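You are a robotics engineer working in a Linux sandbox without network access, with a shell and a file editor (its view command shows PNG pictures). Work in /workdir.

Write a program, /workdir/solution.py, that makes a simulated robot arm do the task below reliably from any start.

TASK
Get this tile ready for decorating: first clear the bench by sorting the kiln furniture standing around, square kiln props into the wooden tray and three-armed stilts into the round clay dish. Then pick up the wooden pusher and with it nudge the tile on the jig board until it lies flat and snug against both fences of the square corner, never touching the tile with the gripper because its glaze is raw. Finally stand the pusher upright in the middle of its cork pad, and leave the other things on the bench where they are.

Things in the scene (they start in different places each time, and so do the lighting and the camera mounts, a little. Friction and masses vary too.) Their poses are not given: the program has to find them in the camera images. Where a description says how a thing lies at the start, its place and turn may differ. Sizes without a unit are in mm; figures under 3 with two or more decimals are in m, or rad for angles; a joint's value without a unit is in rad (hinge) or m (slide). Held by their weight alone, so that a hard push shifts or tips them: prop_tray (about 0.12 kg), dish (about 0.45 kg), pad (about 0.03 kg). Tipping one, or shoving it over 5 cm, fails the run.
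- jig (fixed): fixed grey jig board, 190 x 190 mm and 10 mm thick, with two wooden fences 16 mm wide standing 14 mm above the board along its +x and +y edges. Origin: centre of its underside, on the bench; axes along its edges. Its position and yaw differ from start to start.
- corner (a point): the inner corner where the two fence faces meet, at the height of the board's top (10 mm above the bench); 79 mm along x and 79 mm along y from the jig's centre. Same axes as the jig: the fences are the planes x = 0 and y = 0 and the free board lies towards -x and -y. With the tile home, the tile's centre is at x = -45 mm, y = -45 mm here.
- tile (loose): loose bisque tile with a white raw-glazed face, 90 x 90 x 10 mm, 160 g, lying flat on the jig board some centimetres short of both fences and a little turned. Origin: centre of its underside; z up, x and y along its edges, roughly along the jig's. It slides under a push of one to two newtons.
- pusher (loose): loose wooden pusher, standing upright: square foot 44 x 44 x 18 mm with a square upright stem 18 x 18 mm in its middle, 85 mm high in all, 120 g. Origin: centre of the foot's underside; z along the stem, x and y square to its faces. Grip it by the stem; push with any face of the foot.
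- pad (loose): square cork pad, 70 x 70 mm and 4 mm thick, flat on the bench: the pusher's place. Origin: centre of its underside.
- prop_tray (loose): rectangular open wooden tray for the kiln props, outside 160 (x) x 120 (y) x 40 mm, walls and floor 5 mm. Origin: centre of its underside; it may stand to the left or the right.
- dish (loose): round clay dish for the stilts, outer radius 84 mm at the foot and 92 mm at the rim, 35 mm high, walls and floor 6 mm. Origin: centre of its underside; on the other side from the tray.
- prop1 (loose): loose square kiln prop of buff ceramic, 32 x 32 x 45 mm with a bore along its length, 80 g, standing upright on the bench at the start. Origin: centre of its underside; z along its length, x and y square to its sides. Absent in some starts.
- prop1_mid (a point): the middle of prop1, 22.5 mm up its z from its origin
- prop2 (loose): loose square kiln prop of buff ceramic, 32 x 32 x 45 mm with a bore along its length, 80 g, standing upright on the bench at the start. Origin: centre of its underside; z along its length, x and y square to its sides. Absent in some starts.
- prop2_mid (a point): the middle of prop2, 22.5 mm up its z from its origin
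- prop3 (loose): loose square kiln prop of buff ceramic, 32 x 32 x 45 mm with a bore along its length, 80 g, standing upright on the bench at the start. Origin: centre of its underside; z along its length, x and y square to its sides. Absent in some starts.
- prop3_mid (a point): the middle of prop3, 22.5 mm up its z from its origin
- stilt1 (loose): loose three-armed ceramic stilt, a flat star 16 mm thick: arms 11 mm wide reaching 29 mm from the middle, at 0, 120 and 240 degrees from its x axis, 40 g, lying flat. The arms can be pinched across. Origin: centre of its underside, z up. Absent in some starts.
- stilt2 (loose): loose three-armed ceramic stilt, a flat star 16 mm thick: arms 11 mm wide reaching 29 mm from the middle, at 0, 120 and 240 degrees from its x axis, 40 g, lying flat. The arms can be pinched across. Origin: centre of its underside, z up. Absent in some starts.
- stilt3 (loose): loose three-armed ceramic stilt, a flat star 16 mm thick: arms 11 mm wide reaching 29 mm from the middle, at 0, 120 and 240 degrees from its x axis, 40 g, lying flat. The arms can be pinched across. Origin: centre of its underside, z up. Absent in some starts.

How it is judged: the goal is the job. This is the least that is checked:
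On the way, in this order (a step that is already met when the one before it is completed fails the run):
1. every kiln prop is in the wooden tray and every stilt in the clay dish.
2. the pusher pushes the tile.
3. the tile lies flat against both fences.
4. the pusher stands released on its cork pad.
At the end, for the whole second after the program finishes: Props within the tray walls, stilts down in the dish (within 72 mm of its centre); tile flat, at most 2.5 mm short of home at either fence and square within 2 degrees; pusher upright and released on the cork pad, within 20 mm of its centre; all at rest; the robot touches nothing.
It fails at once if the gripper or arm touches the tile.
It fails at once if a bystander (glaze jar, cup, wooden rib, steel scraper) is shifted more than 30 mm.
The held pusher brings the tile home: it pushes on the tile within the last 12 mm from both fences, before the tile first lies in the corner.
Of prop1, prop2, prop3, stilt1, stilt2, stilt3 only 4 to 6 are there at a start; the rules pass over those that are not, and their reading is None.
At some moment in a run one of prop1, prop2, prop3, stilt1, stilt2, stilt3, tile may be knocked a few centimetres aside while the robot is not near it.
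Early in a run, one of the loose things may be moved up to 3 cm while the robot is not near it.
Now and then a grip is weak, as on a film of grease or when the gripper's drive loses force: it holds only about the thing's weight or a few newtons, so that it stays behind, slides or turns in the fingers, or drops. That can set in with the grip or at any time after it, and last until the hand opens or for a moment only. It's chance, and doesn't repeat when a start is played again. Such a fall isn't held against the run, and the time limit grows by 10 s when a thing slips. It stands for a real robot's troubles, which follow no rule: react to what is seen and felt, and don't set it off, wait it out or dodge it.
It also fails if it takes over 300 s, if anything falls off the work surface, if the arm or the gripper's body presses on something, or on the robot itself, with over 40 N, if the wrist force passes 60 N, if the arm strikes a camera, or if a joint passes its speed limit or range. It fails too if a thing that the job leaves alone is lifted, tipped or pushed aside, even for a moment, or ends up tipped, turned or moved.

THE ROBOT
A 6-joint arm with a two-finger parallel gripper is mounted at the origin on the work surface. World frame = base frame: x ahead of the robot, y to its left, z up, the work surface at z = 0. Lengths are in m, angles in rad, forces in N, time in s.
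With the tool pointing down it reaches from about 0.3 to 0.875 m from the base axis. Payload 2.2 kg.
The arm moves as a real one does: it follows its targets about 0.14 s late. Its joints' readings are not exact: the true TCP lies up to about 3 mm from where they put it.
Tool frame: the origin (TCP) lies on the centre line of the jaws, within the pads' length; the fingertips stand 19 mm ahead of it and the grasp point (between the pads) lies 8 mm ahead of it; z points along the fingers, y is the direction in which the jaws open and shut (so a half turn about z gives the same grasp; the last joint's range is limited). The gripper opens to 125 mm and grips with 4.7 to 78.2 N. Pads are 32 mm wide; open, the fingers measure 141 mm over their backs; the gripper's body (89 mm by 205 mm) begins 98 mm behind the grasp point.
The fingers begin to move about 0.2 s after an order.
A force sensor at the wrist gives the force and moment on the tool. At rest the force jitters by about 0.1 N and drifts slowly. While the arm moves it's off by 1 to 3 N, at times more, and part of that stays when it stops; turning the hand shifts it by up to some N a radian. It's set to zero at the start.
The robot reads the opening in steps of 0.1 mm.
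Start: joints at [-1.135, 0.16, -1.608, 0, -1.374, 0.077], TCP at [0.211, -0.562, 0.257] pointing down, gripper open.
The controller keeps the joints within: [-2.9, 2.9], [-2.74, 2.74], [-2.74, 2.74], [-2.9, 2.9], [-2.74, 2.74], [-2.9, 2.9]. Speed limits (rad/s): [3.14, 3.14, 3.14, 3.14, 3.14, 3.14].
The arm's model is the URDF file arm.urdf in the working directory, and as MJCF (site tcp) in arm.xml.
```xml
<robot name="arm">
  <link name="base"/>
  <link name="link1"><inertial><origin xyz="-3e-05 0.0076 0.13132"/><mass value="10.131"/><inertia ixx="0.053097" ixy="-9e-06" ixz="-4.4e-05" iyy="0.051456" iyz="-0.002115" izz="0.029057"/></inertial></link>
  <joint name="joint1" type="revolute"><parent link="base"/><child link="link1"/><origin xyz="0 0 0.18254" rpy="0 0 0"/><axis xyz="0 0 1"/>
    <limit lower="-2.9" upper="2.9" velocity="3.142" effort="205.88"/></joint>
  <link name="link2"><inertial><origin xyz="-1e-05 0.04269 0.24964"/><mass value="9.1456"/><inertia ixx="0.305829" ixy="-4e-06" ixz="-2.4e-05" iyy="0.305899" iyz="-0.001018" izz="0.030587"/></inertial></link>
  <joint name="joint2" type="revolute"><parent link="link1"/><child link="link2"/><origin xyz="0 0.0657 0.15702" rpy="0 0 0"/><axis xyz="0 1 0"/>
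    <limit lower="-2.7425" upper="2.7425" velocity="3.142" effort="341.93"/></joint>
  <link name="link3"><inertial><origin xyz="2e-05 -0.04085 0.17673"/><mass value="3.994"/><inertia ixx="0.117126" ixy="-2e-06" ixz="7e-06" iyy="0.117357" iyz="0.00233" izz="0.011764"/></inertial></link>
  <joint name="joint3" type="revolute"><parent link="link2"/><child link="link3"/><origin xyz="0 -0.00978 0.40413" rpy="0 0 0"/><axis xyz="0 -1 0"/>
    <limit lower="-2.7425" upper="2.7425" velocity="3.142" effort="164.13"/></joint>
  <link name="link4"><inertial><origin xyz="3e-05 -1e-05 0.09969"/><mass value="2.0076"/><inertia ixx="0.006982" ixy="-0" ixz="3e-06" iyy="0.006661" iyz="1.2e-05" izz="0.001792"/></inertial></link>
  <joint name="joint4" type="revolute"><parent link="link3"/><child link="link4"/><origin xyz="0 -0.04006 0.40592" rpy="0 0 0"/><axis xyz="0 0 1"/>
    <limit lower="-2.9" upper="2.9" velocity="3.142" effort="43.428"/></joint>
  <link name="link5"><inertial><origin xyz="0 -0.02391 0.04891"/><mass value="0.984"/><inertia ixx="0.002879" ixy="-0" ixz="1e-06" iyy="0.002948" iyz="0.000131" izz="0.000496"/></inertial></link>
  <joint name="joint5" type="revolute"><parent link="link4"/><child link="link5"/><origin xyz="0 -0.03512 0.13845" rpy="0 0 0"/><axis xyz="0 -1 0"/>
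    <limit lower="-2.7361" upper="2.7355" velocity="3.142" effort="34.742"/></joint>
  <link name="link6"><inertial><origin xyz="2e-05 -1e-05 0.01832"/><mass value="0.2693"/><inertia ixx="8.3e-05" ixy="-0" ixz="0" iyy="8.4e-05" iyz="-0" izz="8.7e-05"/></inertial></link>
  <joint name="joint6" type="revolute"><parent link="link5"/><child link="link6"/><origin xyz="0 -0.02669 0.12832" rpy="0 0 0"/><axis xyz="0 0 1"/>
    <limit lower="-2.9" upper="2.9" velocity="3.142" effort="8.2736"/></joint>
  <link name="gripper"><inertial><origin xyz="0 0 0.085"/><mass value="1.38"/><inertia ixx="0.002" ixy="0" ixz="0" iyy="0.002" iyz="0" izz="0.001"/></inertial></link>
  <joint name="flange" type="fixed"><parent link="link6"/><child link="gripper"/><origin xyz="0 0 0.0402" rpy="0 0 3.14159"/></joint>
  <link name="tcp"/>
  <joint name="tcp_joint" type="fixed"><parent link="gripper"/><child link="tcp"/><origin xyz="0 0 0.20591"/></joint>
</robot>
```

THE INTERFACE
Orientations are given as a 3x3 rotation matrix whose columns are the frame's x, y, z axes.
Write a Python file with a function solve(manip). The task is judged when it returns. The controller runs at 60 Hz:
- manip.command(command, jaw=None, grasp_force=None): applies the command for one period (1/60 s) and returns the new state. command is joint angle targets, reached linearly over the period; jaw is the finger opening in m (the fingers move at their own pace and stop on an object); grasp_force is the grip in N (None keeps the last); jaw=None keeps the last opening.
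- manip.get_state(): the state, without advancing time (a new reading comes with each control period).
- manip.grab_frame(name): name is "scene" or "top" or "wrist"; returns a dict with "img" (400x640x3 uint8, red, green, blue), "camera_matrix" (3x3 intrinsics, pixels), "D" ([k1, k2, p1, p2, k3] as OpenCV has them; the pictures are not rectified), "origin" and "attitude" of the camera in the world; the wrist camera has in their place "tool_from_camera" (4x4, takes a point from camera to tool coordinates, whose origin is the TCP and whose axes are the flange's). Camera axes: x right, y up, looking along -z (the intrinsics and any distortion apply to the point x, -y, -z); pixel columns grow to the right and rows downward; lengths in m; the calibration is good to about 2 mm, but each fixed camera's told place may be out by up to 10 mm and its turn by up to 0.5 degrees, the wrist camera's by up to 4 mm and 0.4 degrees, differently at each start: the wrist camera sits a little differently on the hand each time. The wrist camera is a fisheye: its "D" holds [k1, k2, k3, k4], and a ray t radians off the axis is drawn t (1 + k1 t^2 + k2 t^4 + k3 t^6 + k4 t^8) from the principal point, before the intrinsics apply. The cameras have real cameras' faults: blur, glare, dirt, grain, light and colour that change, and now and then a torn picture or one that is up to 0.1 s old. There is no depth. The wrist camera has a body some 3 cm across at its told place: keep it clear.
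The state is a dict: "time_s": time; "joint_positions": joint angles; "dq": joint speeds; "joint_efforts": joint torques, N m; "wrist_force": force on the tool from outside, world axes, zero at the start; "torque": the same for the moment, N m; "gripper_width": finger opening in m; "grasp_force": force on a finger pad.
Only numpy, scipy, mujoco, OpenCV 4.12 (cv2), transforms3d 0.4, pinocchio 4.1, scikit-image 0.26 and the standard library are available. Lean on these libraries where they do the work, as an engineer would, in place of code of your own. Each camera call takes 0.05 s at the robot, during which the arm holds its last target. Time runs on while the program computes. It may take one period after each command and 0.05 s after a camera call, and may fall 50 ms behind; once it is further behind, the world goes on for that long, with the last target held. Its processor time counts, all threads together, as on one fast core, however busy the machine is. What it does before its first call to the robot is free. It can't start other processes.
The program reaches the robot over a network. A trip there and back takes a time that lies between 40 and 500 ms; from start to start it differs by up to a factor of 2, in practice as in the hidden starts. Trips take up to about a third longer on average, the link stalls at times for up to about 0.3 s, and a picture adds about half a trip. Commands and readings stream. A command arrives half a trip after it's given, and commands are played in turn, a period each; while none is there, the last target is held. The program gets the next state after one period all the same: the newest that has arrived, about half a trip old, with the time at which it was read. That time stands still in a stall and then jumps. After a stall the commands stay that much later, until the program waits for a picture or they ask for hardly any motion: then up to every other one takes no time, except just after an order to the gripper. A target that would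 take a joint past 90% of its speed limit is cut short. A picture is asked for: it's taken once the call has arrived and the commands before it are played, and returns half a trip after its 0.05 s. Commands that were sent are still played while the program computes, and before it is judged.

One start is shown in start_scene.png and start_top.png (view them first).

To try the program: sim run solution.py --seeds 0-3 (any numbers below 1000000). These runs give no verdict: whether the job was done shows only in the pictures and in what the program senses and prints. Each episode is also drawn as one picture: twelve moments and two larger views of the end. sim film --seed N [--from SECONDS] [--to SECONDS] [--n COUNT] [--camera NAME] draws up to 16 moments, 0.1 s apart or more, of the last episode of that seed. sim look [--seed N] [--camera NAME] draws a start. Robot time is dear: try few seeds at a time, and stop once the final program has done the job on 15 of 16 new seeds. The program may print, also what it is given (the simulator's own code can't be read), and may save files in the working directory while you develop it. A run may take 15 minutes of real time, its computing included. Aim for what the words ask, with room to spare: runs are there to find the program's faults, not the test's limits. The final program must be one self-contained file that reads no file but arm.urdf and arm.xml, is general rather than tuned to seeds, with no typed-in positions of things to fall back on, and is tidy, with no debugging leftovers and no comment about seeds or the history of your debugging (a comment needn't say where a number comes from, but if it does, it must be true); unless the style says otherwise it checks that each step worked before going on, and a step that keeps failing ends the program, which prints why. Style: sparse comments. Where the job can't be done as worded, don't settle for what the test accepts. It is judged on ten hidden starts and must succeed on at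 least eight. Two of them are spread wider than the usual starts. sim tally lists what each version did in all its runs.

View /workdir/start_scene.png

View /workdir/start_top.png

```bash
cd /workdir; ls -la; cat arm.xml; sim --help; nproc; free -g; python -V
```

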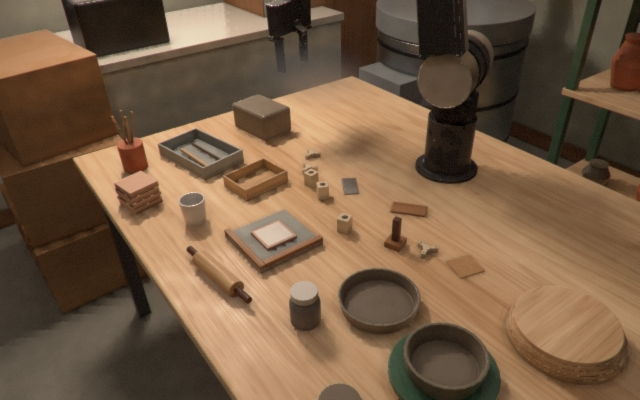

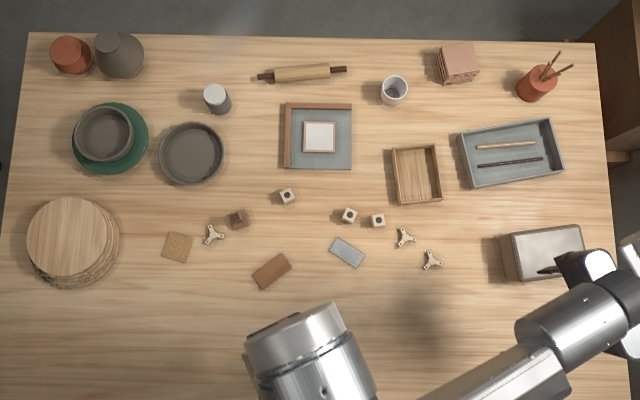

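```text
total 620
drwxr-xr-x  3 agent agent   4096 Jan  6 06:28 .
drwxr-xr-x 23 root  root    4096 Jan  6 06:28 ..
-rw-r--r--  1 agent agent   3061 Jan  1  1970 arm.urdf
-rw-r--r--  1 agent agent   2096 Jan  1  1970 arm.xml
drwxr-xr-x  2 agent agent   4096 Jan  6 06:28 pics
-rw-r--r--  1 agent agent 343732 Jan  1  1970 start_scene.png
-rw-r--r--  1 agent agent 267082 Jan  1  1970 start_top.png
<mujoco model="arm">
  <compiler angle="radian" eulerseq="XYZ"/>
  <worldbody>
    <body name="link1" pos="0 0 0.18254" euler="0 0 0">
      <joint name="joint1" axis="0 0 1" range="-2.9 2.9" armature="5.01"/>
      <inertial pos="-3e-05 0.0076 0.13132" mass="10.131" fullinertia="0.053097 0.051456 0.029057 -9e-06 -4.4e-05 -0.002115"/>
      <body name="link2" pos="0 0.0657 0.15702" euler="0 0 0">
        <joint name="joint2" axis="0 1 0" range="-2.7425 2.7425" armature="8.65"/>
        <inertial pos="-1e-05 0.04269 0.24964" mass="9.1456" fullinertia="0.305829 0.305899 0.030587 -4e-06 -2.4e-05 -0.001018"/>
        <body name="link3" pos="0 -0.00978 0.40413" euler="0 0 0">
          <joint name="joint3" axis="0 -1 0" range="-2.7425 2.7425" armature="2.92"/>
          <inertial pos="2e-05 -0.04085 0.17673" mass="3.994" fullinertia="0.117126 0.117357 0.011764 -2e-06 7e-06 0.00233"/>
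          <body name="link4" pos="0 -0.04006 0.40592" euler="0 0 0">
            <joint name="joint4" axis="0 0 1" range="-2.9 2.9" armature="0.319"/>
            <inertial pos="3e-05 -1e-05 0.09969" mass="2.0076" fullinertia="0.006982 0.006661 0.001792 -0 3e-06 1.2e-05"/>
            <body name="link5" pos="0 -0.03512 0.13845" euler="0 0 0">
              <joint name="joint5" axis="0 -1 0" range="-2.7361 2.7355" armature="0.213"/>
              <inertial pos="0 -0.02391 0.04891" mass="0.984" fullinertia="0.002879 0.002948 0.000496 -0 1e-06 0.000131"/>
              <body name="link6" pos="0 -0.02669 0.12832" euler="0 0 0">
                <joint name="joint6" axis="0 0 1" range="-2.9 2.9" armature="0.0207"/>
                <inertial pos="2e-05 -1e-05 0.01832" mass="0.2693" fullinertia="8.3e-05 8.4e-05 8.7e-05 -0 0 -0"/>
                <body name="gripper" pos="0 0 0.0402" euler="0 0 3.14159">
                  <inertial pos="0 0 0.085" mass="1.38" diaginertia="0.002 0.002 0.001"/>
                  <site name="tcp" pos="0 0 0.20591"/>
                </body>
              </body>
            </body>
          </body>
        </body>
      </body>
    </body>
  </worldbody>
</mujoco>usage: sim [-h] {run,look,film,tally} ...

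positional arguments:
  {run,look,film,tally}

options:
  -h, --help            show this help message and exit
4
               total        used        free      shared  buff/cache   available
Mem:               7           0           6           0           0           7
Swap:              0           0           0
Python 3.13.15
```

```bash
cd /workdir; sim run --help; sim look --help; sim film --help; sim tally --help; ls pics; python -c "import matplotlib" ; pip list 2>/dev/null
```

```bash
cd /workdir; for s in 0 1 2 3 4 5; do sim look --seed $s --camera top; done; ls pics
```

```text
usage: sim run [-h] [--seeds SEEDS] [--film] program

positional arguments:
  program

options:
  -h, --help     show this help message and exit
  --seeds SEEDS
  --film
usage: sim look [-h] [--seed SEED] [--camera CAMERA]

options:
  -h, --help       show this help message and exit
  --seed SEED
  --camera CAMERA
usage: sim film [-h] [--seed SEED] [--from START] [--to STOP] [--n N]
                [--camera CAMERA]

options:
  -h, --help       show this help message and exit
  --seed SEED
  --from START
  --to STOP
  --n N
  --camera CAMERA
usage: sim tally [-h] [program]

positional arguments:
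  program

options:
  -h, --help  show this help message and exit
Traceback (most recent call last):
  File "<string>", line 1, in <module>
    import matplotlib
ModuleNotFoundError: No module named 'matplotlib'
```

```text
picture: /workdir/pics/look_1.png
picture: /workdir/pics/look_2.png
picture: /workdir/pics/look_3.png
picture: /workdir/pics/look_4.png
picture: /workdir/pics/look_5.png
picture: /workdir/pics/look_6.png
look_1.png
look_2.png
look_3.png
look_4.png
look_5.png
look_6.png
```

```bash
cd /workdir; python -c "
import cv2,numpy as np
I=[cv2.imread(f'pics/look_{i}.png') for i in range(1,7)]
print(I[0].shape)
cv2.imwrite('m.png',np.vstack([np.hstack(I[i:i+2]) for i in (0,2,4)]))"; sim look --seed 0 --camera wrist
```

View /workdir/m.png

View /workdir/pics/look_7.png

```text
(400, 640, 3)
picture: /workdir/pics/look_7.png
```

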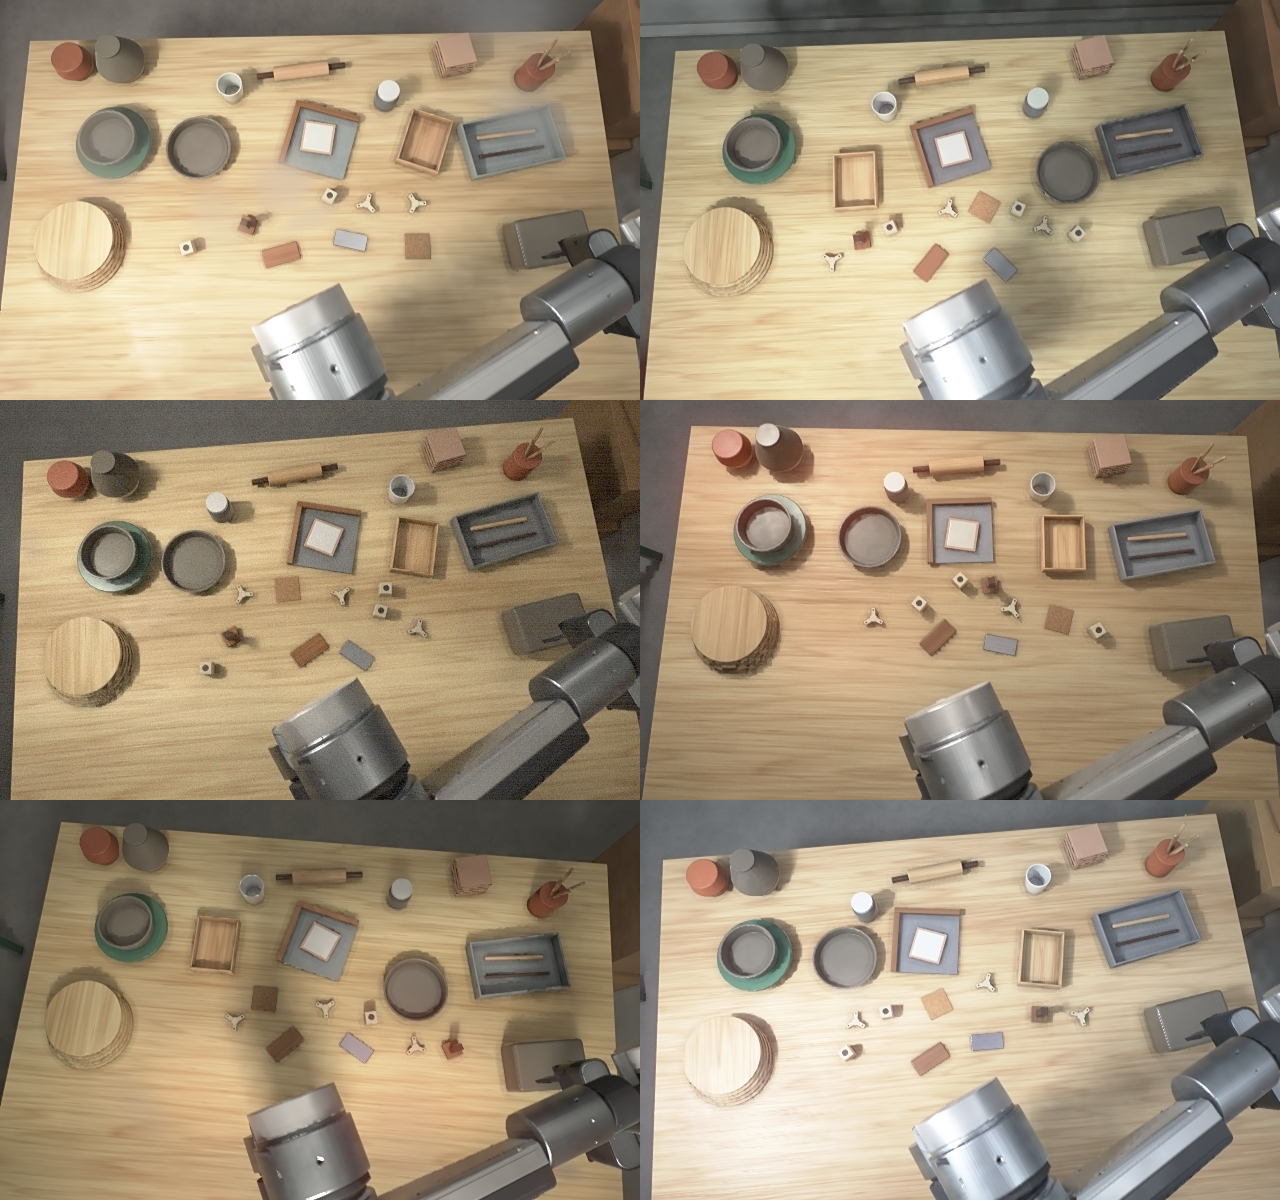

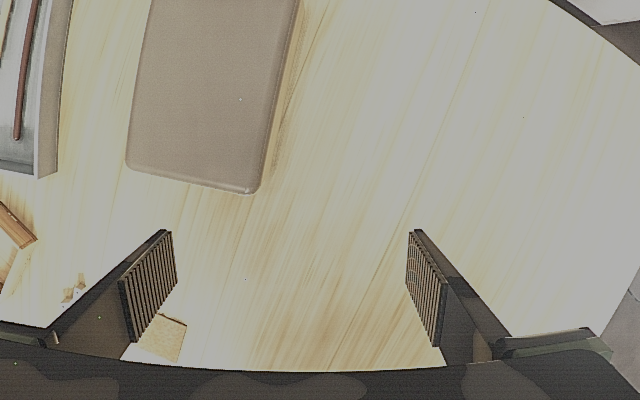

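```bash
cd /workdir; mkdir -p data; cat > probe.py <<'E'
import numpy as np, pickle, time
def solve(manip):
    np.set_printoptions(precision=4,suppress=True)
    print(manip.get_state())
    for n in ('top','scene','wrist'):
        f=manip.grab_frame(n); print(n,{k:v for k,v in f.items() if k!='img'}, manip.get_state()['time_s'])
    q=manip.get_state()['joint_positions']
    for i in range(30):
        s=manip.command(q); print(round(s['time_s'],3),end=' ')
    print(s)
E
time sim run probe.py --seeds 0
```

```text
seed 0: ran (2.35 s)
  peaks (forces smoothed over 0.04 s; joint_speed as a share of its limit): {'wrist_N': 0.78, 'joint_speed': 0.01}
  printed:
    {'time_s': 0.0, 'joint_positions': array([-1.1353,  0.1601, -1.6181,  0.0024, -1.3738,  0.0767]), 'dq': array([ 0.0009, -0.0002, -0.0024, -0.0002, -0.0018, -0.0004]), 'joint_efforts': array([  0.0212, -43.9803,  30.213 ,  -1.8443,  -0.1346,   0.0101]), 'wrist_force': array([0., 0., 0.]), 'torque': array([-0.    , -0.0004,  0.0002]), 'grasp_force': 0.0, 'gripper_width': 0.125001}
    top {'camera_matrix': array([[492.14,   0.  , 316.42],
           [  0.  , 492.14, 177.2 ],
           [  0.  ,   0.  ,   1.  ]]), 'D': array([0., 0., 0., 0., 0.]), 'origin': array([ 0.2334, -0.0052,  1.3713]), 'attitude': array([[-0.0257,  0.9785, -0.2048],
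           [-0.9997, -0.0257,  0.0028],
           [-0.0025,  0.2048,  0.9788]])} 0.1333
    scene {'camera_matrix': array([[507.3333,   0.    , 325.7222],
           [  0.    , 507.3333, 213.2778],
           [  0.    ,   0.    ,   1.    ]]), 'D': array([-0.0193,  0.    ,  0.    ,  0.    ,  0.    ]), 'origin': array([1.1196, 0.9174, 0.848 ]), 'attitude': array([[-0.8262, -0.3252,  0.4599],
           [ 0.5632, -0.4931,  0.663 ],
           [ 0.0112,  0.8069,  0.5906]])} 0.2667
    wrist {'camera_matrix': array([[419.3,   0. , 319.5],
           [  0. , 419. , 199.5],
           [  0. ,   0. ,   1. ]]), 'D': array([-0.012,  0.   ,  0.   ,  0.   ]), 'tool_from_camera': array([[ 0.0003,  0.9667,  0.256 ,  0.0838],
           [ 1.    , -0.0003, -0.0002,  0.0186],
           [-0.0001,  0.256 , -0.9667, -0.1852],
           [ 0.    ,  0.    ,  0.    ,  1.    ]])} 0.475
    0.483 0.5 0.517 0.525 0.542 0.567 0.575 0.592 0.625 0.633 0.642 0.658 0.675 0.692 0.717 0.717 0.717 0.775 0.792 0.792 0.808 0.833 0.858 0.875 0.883 0.9 0.925 0.942 0.942 0.958 {'time_s': 0.9583, 'joint_positions': array([-1.1354,  0.1603, -1.6224,  0.0024, -1.3738,  0.0767]), 'dq': array([-0.0026, -0.0004, -0.0019, -0.001 , -0.0019, -0.0014]), 'joint_efforts': array([  0.0775, -42.4063,  35.508 ,  -0.9455,  -0.2171,   0.0354]), 'wrist_force': array([-0.3116, -0.0086, -0.4946]), 'torque': array([-0.001 ,  0.0126, -0.0005]), 'grasp_force': 0.0, 'gripper_width': 0.125001}
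seed 0 drawn, picture: /workdir/pics/film_1_0.png
1 run

real	0m4.316s
user	0m0.015s
sys	0m0.019s
```

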